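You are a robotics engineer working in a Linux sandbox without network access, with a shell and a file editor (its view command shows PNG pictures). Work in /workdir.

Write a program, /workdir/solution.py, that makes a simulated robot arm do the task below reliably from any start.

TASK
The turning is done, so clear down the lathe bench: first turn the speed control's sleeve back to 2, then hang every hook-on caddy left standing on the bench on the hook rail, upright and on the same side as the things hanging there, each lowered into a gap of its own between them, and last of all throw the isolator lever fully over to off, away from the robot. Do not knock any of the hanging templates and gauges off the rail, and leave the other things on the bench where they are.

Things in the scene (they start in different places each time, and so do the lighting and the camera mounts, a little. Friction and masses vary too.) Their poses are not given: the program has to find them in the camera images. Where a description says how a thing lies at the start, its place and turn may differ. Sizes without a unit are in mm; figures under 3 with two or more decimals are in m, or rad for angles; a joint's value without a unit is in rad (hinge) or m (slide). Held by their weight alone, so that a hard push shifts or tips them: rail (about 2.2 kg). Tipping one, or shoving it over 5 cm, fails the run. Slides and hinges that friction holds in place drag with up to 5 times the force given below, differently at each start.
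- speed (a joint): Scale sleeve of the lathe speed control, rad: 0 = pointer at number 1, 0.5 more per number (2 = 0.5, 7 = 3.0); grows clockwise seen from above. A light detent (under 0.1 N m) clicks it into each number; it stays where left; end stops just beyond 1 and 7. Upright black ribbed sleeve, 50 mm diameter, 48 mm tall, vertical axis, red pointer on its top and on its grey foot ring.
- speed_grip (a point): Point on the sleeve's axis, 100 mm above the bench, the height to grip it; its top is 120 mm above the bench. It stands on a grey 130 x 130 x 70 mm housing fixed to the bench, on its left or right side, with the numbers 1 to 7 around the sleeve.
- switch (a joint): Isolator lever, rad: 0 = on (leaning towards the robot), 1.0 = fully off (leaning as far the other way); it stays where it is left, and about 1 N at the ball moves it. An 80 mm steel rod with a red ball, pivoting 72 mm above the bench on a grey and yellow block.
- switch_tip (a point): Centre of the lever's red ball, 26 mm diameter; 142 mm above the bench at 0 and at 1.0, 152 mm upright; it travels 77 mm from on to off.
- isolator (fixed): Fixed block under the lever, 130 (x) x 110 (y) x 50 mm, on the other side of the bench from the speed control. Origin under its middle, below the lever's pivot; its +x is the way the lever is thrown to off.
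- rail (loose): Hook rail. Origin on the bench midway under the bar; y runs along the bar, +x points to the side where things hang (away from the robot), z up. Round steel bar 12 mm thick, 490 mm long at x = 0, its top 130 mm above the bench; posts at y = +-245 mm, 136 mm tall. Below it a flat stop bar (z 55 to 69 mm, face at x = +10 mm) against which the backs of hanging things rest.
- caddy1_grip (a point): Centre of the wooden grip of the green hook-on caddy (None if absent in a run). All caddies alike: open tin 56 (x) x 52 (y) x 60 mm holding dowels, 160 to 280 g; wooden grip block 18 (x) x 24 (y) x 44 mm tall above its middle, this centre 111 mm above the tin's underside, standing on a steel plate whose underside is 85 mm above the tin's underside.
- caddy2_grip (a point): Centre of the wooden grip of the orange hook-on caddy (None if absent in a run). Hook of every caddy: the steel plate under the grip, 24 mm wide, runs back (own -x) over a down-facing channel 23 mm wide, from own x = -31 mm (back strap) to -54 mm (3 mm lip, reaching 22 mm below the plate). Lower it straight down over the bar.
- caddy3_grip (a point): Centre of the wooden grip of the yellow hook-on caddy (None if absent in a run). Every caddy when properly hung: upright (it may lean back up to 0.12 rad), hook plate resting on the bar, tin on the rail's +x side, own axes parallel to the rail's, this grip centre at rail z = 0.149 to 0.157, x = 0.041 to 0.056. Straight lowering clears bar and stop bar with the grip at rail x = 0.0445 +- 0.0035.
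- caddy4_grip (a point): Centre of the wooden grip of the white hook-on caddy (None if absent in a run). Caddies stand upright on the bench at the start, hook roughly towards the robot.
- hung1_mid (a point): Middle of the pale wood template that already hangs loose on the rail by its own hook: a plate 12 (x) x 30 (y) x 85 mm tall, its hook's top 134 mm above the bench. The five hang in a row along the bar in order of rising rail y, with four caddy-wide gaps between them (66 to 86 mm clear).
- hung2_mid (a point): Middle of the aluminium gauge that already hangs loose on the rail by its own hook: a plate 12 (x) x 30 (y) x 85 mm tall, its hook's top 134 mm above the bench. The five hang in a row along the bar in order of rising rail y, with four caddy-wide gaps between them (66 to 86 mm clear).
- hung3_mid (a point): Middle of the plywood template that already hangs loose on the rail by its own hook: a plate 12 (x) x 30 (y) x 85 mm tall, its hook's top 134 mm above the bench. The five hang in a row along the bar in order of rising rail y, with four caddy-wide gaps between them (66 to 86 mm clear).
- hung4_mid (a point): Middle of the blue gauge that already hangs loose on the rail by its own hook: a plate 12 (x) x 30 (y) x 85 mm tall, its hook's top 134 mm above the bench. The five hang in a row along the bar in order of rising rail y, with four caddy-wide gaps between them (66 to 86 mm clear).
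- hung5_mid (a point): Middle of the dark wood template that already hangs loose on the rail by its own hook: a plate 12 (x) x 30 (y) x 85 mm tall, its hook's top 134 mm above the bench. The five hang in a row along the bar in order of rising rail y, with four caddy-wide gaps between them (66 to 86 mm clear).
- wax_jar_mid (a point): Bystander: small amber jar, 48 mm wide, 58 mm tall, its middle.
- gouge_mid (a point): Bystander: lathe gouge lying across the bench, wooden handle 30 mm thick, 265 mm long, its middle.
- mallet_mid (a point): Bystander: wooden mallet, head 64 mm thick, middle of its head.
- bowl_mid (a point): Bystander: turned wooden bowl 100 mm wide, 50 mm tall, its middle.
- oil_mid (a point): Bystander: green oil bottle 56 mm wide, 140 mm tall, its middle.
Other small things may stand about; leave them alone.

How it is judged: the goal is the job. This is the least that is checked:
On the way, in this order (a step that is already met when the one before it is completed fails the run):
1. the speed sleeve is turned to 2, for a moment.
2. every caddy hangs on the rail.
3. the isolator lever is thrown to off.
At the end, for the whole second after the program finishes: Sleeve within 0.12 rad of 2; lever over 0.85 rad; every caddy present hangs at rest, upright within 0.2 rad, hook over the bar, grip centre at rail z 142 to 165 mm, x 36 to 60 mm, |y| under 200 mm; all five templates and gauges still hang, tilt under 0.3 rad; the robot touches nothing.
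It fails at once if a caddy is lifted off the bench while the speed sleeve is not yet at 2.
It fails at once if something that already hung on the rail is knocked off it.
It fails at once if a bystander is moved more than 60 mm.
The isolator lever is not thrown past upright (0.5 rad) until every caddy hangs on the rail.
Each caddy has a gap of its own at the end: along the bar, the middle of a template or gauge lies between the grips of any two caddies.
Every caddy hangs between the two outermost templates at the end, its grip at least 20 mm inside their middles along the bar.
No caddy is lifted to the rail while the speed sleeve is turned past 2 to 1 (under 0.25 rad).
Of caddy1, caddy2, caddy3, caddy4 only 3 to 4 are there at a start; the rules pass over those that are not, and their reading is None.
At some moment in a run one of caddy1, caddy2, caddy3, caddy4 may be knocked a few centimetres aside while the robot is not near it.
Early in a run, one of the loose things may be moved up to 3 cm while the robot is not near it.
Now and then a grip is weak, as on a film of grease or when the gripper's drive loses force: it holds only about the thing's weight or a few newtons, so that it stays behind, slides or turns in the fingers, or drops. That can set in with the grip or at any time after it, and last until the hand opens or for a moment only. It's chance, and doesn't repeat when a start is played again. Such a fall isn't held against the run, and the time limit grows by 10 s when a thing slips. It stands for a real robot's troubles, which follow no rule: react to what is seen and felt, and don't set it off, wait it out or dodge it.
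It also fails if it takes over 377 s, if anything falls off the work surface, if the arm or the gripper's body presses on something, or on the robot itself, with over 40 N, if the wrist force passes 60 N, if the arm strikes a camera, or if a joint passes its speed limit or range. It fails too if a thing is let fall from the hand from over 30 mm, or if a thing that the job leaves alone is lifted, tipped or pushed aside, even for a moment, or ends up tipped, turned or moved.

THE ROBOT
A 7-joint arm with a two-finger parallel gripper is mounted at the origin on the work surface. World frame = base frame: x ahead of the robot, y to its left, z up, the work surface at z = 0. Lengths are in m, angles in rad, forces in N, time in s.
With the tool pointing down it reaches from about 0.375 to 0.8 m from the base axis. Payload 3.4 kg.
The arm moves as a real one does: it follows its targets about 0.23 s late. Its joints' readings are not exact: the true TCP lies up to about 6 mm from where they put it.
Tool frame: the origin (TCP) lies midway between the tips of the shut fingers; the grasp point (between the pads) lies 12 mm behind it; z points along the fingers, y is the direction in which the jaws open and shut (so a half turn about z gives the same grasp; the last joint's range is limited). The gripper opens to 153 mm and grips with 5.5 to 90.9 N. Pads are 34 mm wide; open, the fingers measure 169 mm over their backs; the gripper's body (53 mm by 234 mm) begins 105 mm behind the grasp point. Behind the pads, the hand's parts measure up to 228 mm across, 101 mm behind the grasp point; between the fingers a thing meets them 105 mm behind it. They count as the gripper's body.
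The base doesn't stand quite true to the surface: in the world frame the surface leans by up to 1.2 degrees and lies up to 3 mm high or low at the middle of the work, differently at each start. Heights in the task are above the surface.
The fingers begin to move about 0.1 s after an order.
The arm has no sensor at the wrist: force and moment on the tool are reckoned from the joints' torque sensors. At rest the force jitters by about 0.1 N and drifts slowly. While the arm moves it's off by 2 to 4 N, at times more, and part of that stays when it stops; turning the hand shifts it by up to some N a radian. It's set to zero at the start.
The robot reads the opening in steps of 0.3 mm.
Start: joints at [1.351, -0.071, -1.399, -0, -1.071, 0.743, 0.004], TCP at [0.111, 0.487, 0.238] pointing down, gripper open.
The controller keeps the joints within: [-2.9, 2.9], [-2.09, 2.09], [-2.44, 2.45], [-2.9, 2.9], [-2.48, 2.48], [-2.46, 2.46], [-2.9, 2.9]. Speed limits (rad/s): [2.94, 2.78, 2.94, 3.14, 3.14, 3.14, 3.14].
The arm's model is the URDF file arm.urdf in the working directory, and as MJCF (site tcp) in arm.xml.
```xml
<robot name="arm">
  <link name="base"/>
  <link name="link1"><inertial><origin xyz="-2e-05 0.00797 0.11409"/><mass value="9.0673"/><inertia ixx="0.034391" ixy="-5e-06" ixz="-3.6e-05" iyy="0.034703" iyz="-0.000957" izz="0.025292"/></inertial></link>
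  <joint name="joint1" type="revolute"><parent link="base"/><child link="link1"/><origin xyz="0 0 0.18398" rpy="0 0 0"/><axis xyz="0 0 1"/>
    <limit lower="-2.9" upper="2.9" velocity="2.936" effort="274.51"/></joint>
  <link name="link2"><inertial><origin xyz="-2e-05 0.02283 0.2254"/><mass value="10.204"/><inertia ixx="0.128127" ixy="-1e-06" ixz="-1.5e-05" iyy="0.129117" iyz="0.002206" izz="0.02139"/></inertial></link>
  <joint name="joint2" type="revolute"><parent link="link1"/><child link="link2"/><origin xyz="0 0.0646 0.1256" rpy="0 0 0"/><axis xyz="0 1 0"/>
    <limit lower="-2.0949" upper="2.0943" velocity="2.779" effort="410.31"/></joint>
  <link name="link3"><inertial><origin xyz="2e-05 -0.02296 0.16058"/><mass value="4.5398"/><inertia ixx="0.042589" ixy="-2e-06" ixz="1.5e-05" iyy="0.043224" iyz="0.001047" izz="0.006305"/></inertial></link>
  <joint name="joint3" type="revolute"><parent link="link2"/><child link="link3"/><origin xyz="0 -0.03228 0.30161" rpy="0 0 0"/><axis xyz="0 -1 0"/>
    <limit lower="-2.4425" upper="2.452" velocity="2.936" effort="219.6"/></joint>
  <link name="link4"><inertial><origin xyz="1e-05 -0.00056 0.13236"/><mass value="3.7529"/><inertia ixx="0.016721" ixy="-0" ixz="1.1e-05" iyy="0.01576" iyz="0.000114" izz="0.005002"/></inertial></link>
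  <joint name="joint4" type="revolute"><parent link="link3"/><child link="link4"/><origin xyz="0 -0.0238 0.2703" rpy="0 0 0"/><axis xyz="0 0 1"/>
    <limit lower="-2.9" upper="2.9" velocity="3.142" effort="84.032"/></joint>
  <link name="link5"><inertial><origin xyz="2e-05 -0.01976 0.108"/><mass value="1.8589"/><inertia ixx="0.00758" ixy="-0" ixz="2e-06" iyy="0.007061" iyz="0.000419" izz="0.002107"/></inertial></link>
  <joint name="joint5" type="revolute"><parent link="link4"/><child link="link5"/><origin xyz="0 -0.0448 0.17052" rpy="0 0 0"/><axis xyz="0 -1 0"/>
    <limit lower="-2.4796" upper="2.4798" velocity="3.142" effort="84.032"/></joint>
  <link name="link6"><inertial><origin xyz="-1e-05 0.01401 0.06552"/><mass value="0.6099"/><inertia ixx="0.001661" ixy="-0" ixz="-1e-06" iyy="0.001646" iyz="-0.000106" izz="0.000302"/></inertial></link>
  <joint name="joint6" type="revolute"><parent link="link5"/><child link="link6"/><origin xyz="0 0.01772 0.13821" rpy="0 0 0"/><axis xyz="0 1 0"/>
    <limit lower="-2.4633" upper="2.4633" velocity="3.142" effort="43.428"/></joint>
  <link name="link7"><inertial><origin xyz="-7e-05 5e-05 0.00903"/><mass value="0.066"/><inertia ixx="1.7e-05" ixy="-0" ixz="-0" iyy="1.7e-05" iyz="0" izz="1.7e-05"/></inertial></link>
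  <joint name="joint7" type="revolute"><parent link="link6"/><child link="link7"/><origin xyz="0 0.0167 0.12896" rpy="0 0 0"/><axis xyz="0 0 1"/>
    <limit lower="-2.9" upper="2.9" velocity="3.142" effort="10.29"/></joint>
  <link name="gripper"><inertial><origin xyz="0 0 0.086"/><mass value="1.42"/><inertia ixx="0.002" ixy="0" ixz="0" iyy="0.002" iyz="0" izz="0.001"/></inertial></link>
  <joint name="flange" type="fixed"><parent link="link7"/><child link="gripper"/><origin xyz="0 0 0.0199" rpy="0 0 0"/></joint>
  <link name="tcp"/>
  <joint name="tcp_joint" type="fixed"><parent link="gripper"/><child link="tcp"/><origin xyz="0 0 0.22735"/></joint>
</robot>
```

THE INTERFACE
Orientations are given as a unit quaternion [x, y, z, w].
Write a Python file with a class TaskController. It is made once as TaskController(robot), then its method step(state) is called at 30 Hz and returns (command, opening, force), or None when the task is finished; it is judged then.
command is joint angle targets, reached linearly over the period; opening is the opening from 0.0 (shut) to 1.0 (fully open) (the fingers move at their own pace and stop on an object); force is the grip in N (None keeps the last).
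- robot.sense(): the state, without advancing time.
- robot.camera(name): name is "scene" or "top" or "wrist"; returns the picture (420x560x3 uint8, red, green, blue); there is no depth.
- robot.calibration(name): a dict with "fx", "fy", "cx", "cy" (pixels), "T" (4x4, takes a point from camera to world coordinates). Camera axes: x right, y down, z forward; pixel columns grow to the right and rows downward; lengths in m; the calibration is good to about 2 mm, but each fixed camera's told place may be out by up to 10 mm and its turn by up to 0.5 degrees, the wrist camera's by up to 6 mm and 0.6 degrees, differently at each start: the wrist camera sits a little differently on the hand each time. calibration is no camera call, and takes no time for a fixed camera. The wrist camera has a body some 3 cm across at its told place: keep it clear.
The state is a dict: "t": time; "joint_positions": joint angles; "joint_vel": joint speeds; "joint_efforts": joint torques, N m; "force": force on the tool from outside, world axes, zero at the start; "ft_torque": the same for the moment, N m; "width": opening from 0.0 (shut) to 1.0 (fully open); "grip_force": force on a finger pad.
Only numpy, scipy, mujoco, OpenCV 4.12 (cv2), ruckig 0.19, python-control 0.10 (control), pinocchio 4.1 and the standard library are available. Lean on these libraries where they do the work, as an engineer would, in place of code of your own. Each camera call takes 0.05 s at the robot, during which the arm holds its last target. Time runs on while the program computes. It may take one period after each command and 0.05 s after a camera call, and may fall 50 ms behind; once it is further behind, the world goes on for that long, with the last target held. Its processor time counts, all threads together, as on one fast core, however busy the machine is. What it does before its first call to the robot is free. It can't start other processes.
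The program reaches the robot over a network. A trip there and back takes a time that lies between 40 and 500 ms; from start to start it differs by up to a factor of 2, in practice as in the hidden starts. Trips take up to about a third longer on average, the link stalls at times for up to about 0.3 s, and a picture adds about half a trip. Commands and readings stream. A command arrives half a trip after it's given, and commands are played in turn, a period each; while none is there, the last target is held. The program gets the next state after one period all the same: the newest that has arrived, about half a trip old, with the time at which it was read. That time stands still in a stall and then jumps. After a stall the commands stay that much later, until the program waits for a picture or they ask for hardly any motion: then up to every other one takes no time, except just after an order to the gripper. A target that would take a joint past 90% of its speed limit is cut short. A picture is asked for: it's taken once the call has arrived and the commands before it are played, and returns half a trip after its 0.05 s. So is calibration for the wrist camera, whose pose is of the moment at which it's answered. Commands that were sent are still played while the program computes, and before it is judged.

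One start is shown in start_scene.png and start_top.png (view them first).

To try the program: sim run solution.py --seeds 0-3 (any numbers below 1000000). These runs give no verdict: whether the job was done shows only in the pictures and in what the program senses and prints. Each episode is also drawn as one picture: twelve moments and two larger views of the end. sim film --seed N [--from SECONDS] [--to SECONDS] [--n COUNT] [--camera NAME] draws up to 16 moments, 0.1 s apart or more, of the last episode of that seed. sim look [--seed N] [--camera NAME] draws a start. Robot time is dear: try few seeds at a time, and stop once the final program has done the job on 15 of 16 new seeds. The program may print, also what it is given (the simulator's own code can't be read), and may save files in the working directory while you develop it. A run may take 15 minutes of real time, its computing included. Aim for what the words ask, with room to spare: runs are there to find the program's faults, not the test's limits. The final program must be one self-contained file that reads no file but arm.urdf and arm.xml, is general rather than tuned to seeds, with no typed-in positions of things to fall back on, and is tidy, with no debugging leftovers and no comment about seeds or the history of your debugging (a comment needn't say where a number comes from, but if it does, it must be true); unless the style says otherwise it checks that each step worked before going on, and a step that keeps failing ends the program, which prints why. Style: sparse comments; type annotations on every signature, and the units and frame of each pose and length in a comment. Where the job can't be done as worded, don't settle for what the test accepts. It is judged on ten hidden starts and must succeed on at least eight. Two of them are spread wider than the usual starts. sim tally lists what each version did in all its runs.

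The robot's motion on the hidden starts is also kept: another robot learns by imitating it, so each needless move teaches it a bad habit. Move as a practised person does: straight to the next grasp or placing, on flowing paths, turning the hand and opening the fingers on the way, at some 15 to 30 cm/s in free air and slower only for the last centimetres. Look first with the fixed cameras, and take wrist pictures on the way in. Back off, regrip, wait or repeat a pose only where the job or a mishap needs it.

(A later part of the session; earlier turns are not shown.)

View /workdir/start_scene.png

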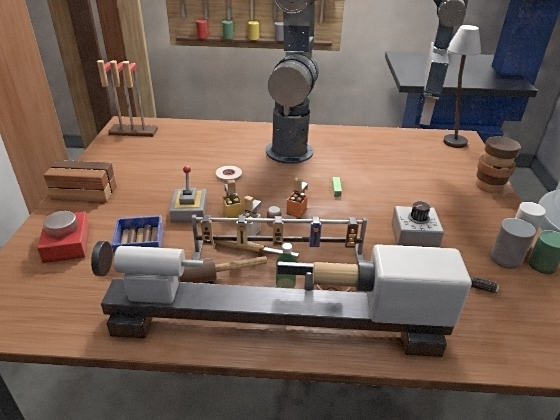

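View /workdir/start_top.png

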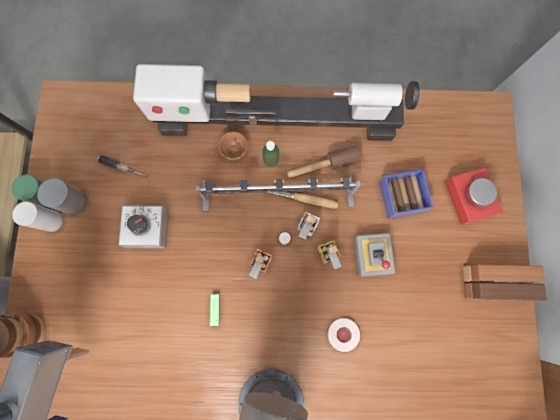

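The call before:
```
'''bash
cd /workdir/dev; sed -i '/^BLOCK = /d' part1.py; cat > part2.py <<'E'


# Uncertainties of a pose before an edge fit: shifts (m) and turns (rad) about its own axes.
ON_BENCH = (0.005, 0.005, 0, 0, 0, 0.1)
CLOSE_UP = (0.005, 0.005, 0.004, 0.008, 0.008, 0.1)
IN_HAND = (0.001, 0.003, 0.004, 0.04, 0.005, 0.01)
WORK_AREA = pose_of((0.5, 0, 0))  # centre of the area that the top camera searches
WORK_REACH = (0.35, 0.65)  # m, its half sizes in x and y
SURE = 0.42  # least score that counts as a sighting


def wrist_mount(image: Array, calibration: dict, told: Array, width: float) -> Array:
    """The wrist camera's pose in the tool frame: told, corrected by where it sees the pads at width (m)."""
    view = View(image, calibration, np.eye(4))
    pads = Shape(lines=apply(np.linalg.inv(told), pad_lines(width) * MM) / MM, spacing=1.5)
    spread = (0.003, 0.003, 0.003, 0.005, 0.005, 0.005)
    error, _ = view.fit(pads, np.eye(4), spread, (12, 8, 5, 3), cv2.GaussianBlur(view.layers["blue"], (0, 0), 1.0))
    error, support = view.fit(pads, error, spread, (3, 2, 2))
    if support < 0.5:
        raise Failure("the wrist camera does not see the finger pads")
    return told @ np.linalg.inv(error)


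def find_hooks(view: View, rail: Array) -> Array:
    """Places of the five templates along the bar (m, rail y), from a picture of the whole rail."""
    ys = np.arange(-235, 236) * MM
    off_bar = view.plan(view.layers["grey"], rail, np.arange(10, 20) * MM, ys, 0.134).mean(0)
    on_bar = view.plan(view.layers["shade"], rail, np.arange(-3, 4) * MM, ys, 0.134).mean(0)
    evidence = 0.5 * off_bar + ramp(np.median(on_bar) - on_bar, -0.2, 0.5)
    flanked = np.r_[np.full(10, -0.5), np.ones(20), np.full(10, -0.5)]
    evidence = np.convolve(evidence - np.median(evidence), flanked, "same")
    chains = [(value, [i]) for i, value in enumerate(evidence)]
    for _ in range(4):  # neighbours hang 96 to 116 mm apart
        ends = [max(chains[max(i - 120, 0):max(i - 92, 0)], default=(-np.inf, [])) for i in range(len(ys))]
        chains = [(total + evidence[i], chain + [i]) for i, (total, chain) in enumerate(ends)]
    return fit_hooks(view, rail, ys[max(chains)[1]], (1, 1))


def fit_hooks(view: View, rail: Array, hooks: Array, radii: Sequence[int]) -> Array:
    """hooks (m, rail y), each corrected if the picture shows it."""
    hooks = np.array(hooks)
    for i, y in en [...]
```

View /workdir/dev/m1.png

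```text
0 2.4 4 [-216. -105.    6.  112.  222.] [111. 111. 106. 110.] 0.64 [-0.2, 0.8, -0.1, 0.1] (0, 2)
1 1.56 3 [-216. -111.   -6.   99.  207.] [105. 105. 104. 108.] 0.58 [-0.7, -0.2, -0.2] (0, 0)
2 2.51 3 [-208. -108.    3.  105.  216.] [100. 111. 102. 111.] 0.57 [-0.1, 0.4, -0.1] (0, 3)
3 1.9 3 [-212. -101.   -0.  104.  210.] [110. 101. 104. 107.] 0.54 [-0.5, 0.0, -0.0] (2, 2)
4 2.08 4 [-212. -111.   -3.  100.  208.] [101. 108. 104. 108.] 0.56 [-0.2, -0.5, 0.1, -0.7] (3, 3)
5 2.54 4 [-213. -101.    4.  107.  210.] [112. 106. 103. 103.] 0.54 [0.5, -0.1, 0.4, 0.1] (1, 3)
6 1.96 4 [-215. -102.    3.  110.  218.] [113. 105. 107. 108.] 0.55 [0.3, -0.5, -0.5, 0.2] (0, 3)
7 1.98 3 [-209. -108.    2.  111.  217.] [101. 110. 108. 107.] 0.56 [0.7, 0.8, 0.0] (2, 2)
8 2.88 4 [-213. -111.   -2.   99.  208.] [102. 109. 101. 109.] 0.56 [-0.2, -0.2, 0.6, -0.2] (2, 3)
9 2.36 3 [-212. -109.    1.  105.  211.] [102. 110. 104. 106.] 0.58 [0.7, 0.7, 0.6] (2, 3)
10 2.4 4 [-212. -111.   -1.  108.  206.] [101. 110. 110.  98.] 0.58 [-0.2, -0.2, -0.3, 0.1] (3, 3)
11 1.87 3 [-203.  -96.    7.  106.  216.] [107. 103.  99. 110.] 0.58 [0.5, -0.1, 0.1] (2, 2)
12 2.23 3 [-213. -111.    3.  104.  212.] [102. 114. 101. 107.] 0.58 [-0.1, 0.5, -0.2] (2, 2)
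13 2.38 4 [-213. -107.    2.  102.  214.] [106. 109. 100. 112.] 0.6 [0.2, 0.0, -0.5, -0.1] (2, 2)
14 2.41 4 [-219. -110.   -5.  109.  213.] [109. 105. 114. 105.] 0.59 [-0.2, 0.5, -0.0, -0.0] (1, 2)
15 1.92 3 [-209. -102.    1.  106.  205.] [107. 103. 105.  99.] 0.6 [0.2, -0.2, 0.3] (2, 3)
16 1.99 3 [-215. -102.    4.  105.  208.] [112. 106. 101. 103.] 0.59 [-0.1, -0.4, -0.3] (2, 3)
17 2.03 3 [-210. -105.    3.  106.  212.] [105. 109. 102. 106.] 0.59 [-0.4, 0.1, 0.2] (2, 2)
18 1.96 3 [-209. -109.    4.  108.  213.] [101. 113. 104. 105.] 0.59 [0.0, 0.4, -0.5] (2, 2)
19 2.46 3 [-208. -101.    2.  106.  207.] [107. 103. 104. 102.] 0.59 [0.0, 0.0, 0.0] (1, 3)
20 1.94 4 [-213. -107.  -10.  104.  205.] [106.  97. 114. 101.] 0.58 [-0.4, 0.6, -0.3, 0.2] (0, 3)
21 1.97 4 [-208. -104.   -2.  104.  217.] [104. 102. 107. 113.] 0.57 [0.5, 0.0, -0.3, 0.1] (2, 3)
22 1.97 4 [-206. -103.    3.  109.  216.] [103. 105. 106. 108.] 0.57 [-0.4, 0.4, 0.1, -0.1] (2, 3)
23 2.52 3 [-210. -107.   -2.  104.  207.] [103. 105. 106. 103.] 0.6 [-0.6, 0.4, -0.2] (1, 2)
24 1.83 3 [-210. -104.    2.  107.  212.] [106. 107. 104. 106.] 0.61 [0.5, 0.0, -0.6] (1, 2)
25 1.33 3 [-214. -109.    1.  106.  203.] [105. 110. 105.  97.] 0.6 [-0.1, -0.2, -0.6] (1, 2)
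26 2.1 3 [-210. -111.    2.  102.  205.] [ 99. 113. 100. 103.] 0.59 [-0.8, -0.6, -0.3] (2, 2)
27 2.41 3 [-213. -108.   -0.  101.  209.] [106. 107. 101. 109.] 0.59 [0.4, -0.1, 0.1] (2, 1)
28 2.96 3 [-207. -109.    0.  106.  209.] [ 99. 109. 105. 103.] 0.59 [-0.4, 0.6, -0.6] (2, 2)
29 2.19 3 [-212.  -98.    5.  108.  222.] [114. 104. 103. 113.] 0.57 [0.3, -0.6, 0.0] (2, 2)
30 2.08 4 [-212. -111.   -4.  108.  218.] [101. 107. 112. 110.] 0.57 [0.2, -0.0, 0.4, 0.1] (0, 1)
31 2.19 4 [-217. -111.   -8.   99.  208.] [106. 104. 107. 109.] 0.59 [0.0, 0.6, 0.3, 0.1] (0, 0)
32 2.01 4 [-215. -106.   -4.  108.  215.] [110. 101. 112. 107.] 0.55 [0.1, 0.5, -0.4, -0.5] (3, 3)
33 2.37 3 [-219. -107.    1.  108.  222.] [111. 108. 107. 114.] 0.52 [0.1, 0.1, 0.0] (0, 2)
34 3.08 3 [-209. -103.   -6.   98.  204.] [106.  97. 104. 106.] 0.53 [0.5, -0.1, 0.6] (0, 3)
35 2.4 4 [-216. -104.   -3.  109.  219.] [112. 101. 112. 110.] 0.55 [-0.6, -0.4, -0.6, 0.5] (0, 1)
36 2.39 3 [-218. -115.    0.  104.  213.] [103. 115. 103. 109.] 0.58 [-0.3, 0.4, 0.5] (2, 3)
37 1.92 3 [-213. -110.   -3.  109.  217.] [103. 107. 111. 108.] 0.56 [-0.5, 0.1, -0.1] (0, 2)
38 3.19 3 [-217. -111.   -5.  102.  209.] [106. 105. 107. 107.] 0.58 [-0.4, -0.2, 0.8] (2, 2)
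39 2.0 4 [-205. -101.    2.  108.  211.] [104. 103. 107. 102.] 0.62 [-0.6, 0.7, 0.3, 0.1] (2, 3)
40 2.03 4 [-205. -101.    1.  104.  216.] [103. 102. 104. 112.] 0.61 [0.6, -0.1, -0.1, -0.1] (0, 3)
41 2.02 4 [-217. -102.    3.  110.  213.] [115. 105. 107. 102.] 0.57 [0.1, -0.8, 0.0, 0.6] (2, 3)
42 2.01 3 [-216. -110.    2.  102.  211.] [106. 113. 100. 109.] 0.57 [-0.2, 0.0, 0.8] (0, 1)
43 2.12 3 [-212. -101.    4.  110.  224.] [112. 104. 106. 115.] 0.58 [0.1, -0.1, -0.4] (1, 0)
44 1.91 3 [-211. -106.   -1.  112.  215.] [105. 104. 113. 103.] 0.57 [0.6, -0.0, -0.1] (0, 2)
45 2.58 3 [-214. -102.   -3.  113.  217.] [112.  99. 117. 103.] 0.58 [0.3, 0.3, 0.6] (0, 2)
46 2.59 4 [-215. -110.   -2.  109.  216.] [105. 108. 111. 108.] 0.55 [0.3, -0.4, 0.3, 0.3] (1, 3)
47 2.03 3 [-215. -102.    3.  113.  220.] [113. 105. 110. 107.] 0.61 [-0.8, -0.4, -0.2] (0, 2)
48 2.05 4 [-219. -109.   -2.  110.  213.] [111. 107. 112. 103.] 0.6 [0.0, -0.4, -0.0, 0.1] (1, 3)
49 2.02 3 [-216. -109.    2.  104.  211.] [107. 111. 102. 108.] 0.6 [-0.4, 0.2, -0.6] (2, 1)
50 2.06 4 [-213. -101.    0.  110.  218.] [111. 101. 110. 108.] 0.58 [-0.2, -0.3, 1.1, 0.6] (2, 2)
51 3.15 4 [-215. -106.    1.  104.  212.] [109. 107. 103. 108.] 0.63 [-0.6, 0.4, 0.2, 0.7] (3, 3)
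52 2.5 3 [-215. -111.   -3.  108.  207.] [105. 108. 111.  99.] 0.59 [0.0, -0.6, 0.1] (1, 2)
53 2.5 3 [-213. -107.   -4.   99.  215.] [106. 103. 103. 116.] 0.57 [-0.5, -0.1, -0.5] (1, 3)
54 3.08 3 [-213. -106.   -0.  103.  213.] [107. 106. 103. 110.] 0.56 [-0.6, -0.3, -0.5] (1, 3)
55 2.54 3 [-208. -104.   -2.  106.  211.] [104. 103. 108. 105.] 0.58 [-0.8, 0.1, 0.4] (2, 2)
56 2.49 4 [-208. -104.    5.  107.  210.] [104. 109. 102. 104.] 0.59 [-0.0, 0.3, -0.0, -0.2] (0, 3)
57 2.41 3 [-213. -107.    3.  106.  214.] [106. 110. 103. 108.] 0.61 [0.1, -0.6, -0.3] (2, 2)
58 2.07 4 [-213. -100.    0.  110.  206.] [113. 100. 110.  96.] 0.62 [-0.0, 0.6, -0.6, -0.6] (1, 2)
59 2.0 3 [-220. -106.   -2.  101.  209.] [115. 103. 103. 108.] 0.56 [-0.1, -0.3, 0.1] (2, 2)
60 3.11 4 [-206. -105.    1.  111.  212.] [102. 105. 111. 100.] 0.59 [-0.0, -0.1, -0.3, -0.4] (2, 3)
61 2.96 4 [-214. -106.   -2.  111.  208.] [108. 104. 113.  97.] 0.59 [-0.3, -0.4, 0.4, -0.2] (1, 2)
62 1.9 3 [-212. -108.   -3.  102.  210.] [103. 106. 104. 108.] 0.57 [-0.5, -0.6, -0.0] (1, 3)
63 2.49 3 [-220. -115.  -10.   99.  215.] [105. 105. 108. 116.] 0.57 [-0.2, 0.3, 0.3] (2, 2)
64 1.9 4 [-216. -110.   -1.  115.  223.] [106. 109. 116. 108.] 0.58 [-0.5, -0.2, -0.9, -0.6] (2, 3)
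65 2.43 3 [-221. -106.   -0.  102.  214.] [115. 106. 102. 112.] 0.57 [-0.4, -0.1, -0.4] (1, 0)
66 2.4 4 [-211. -101.    3.  113.  217.] [111. 103. 111. 104.] 0.54 [-0.2, 0.7, -0.1, -0.5] (1, 0)
67 2.08 4 [-213. -111.   -3.  103.  211.] [102. 108. 106. 108.] 0.55 [0.2, 0.6, 0.9, 0.7] (0, 1)
68 2.0 3 [-216. -100.    2.  112.  217.] [116. 102. 110. 106.] 0.56 [-0.5, -0.4, -0.4] (0, 0)
69 2.1 3 [-207. -104.    3.  104.  214.] [103. 107. 101. 109.] 0.55 [-0.2, -0.5, -0.2] (1, 2)
70 3.0 3 [-217. -112.    3.  101.  217.] [105. 116.  97. 116.] 0.54 [0.4, -0.2, -0.3] (0, 2)
71 2.34 3 [-207. -101.    3.  106.  219.] [107. 103. 104. 113.] 0.53 [-0.4, 0.5, -0.6] (1, 1)
72 1.97 4 [-211. -108.   -2.  101.  210.] [103. 106. 103. 109.] 0.56 [-0.3, -0.1, 0.1, -0.0] (2, 3)
73 2.41 4 [-213. -101.    4.  106.  207.] [112. 105. 101. 102.] 0.56 [-1.0, -0.7, -0.4, 0.7] (3, 3)
74 1.99 4 [-209. -111.   -0.  106.  221.] [ 98. 111. 106. 115.] 0.55 [0.8, 0.2, 0.1, 0.0] (3, 3)
75 3.0 4 [-211. -103.   -1.  101.  206.] [108. 102. 102. 106.] 0.56 [0.4, -0.1, -0.4, -0.8] (0, 3)
76 1.77 4 [-223. -113.   -6.  103.  219.] [110. 108. 109. 116.] 0.57 [-0.1, -0.1, -0.5, 0.3] (2, 1)
77 1.96 4 [-211. -106.    2.  105.  213.] [105. 108. 103. 108.] 0.6 [-0.8, -0.1, 0.4, 0.4] (2, 3)
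78 2.83 3 [-220. -104.    1.  113.  217.] [116. 105. 112. 104.] 0.59 [-0.2, -0.1, -0.8] (0, 2)
79 2.47 4 [-211. -111.    0.  110.  209.] [100. 111. 110.  99.] 0.58 [0.5, -0.7, 0.1, -0.1] (3, 3)
```

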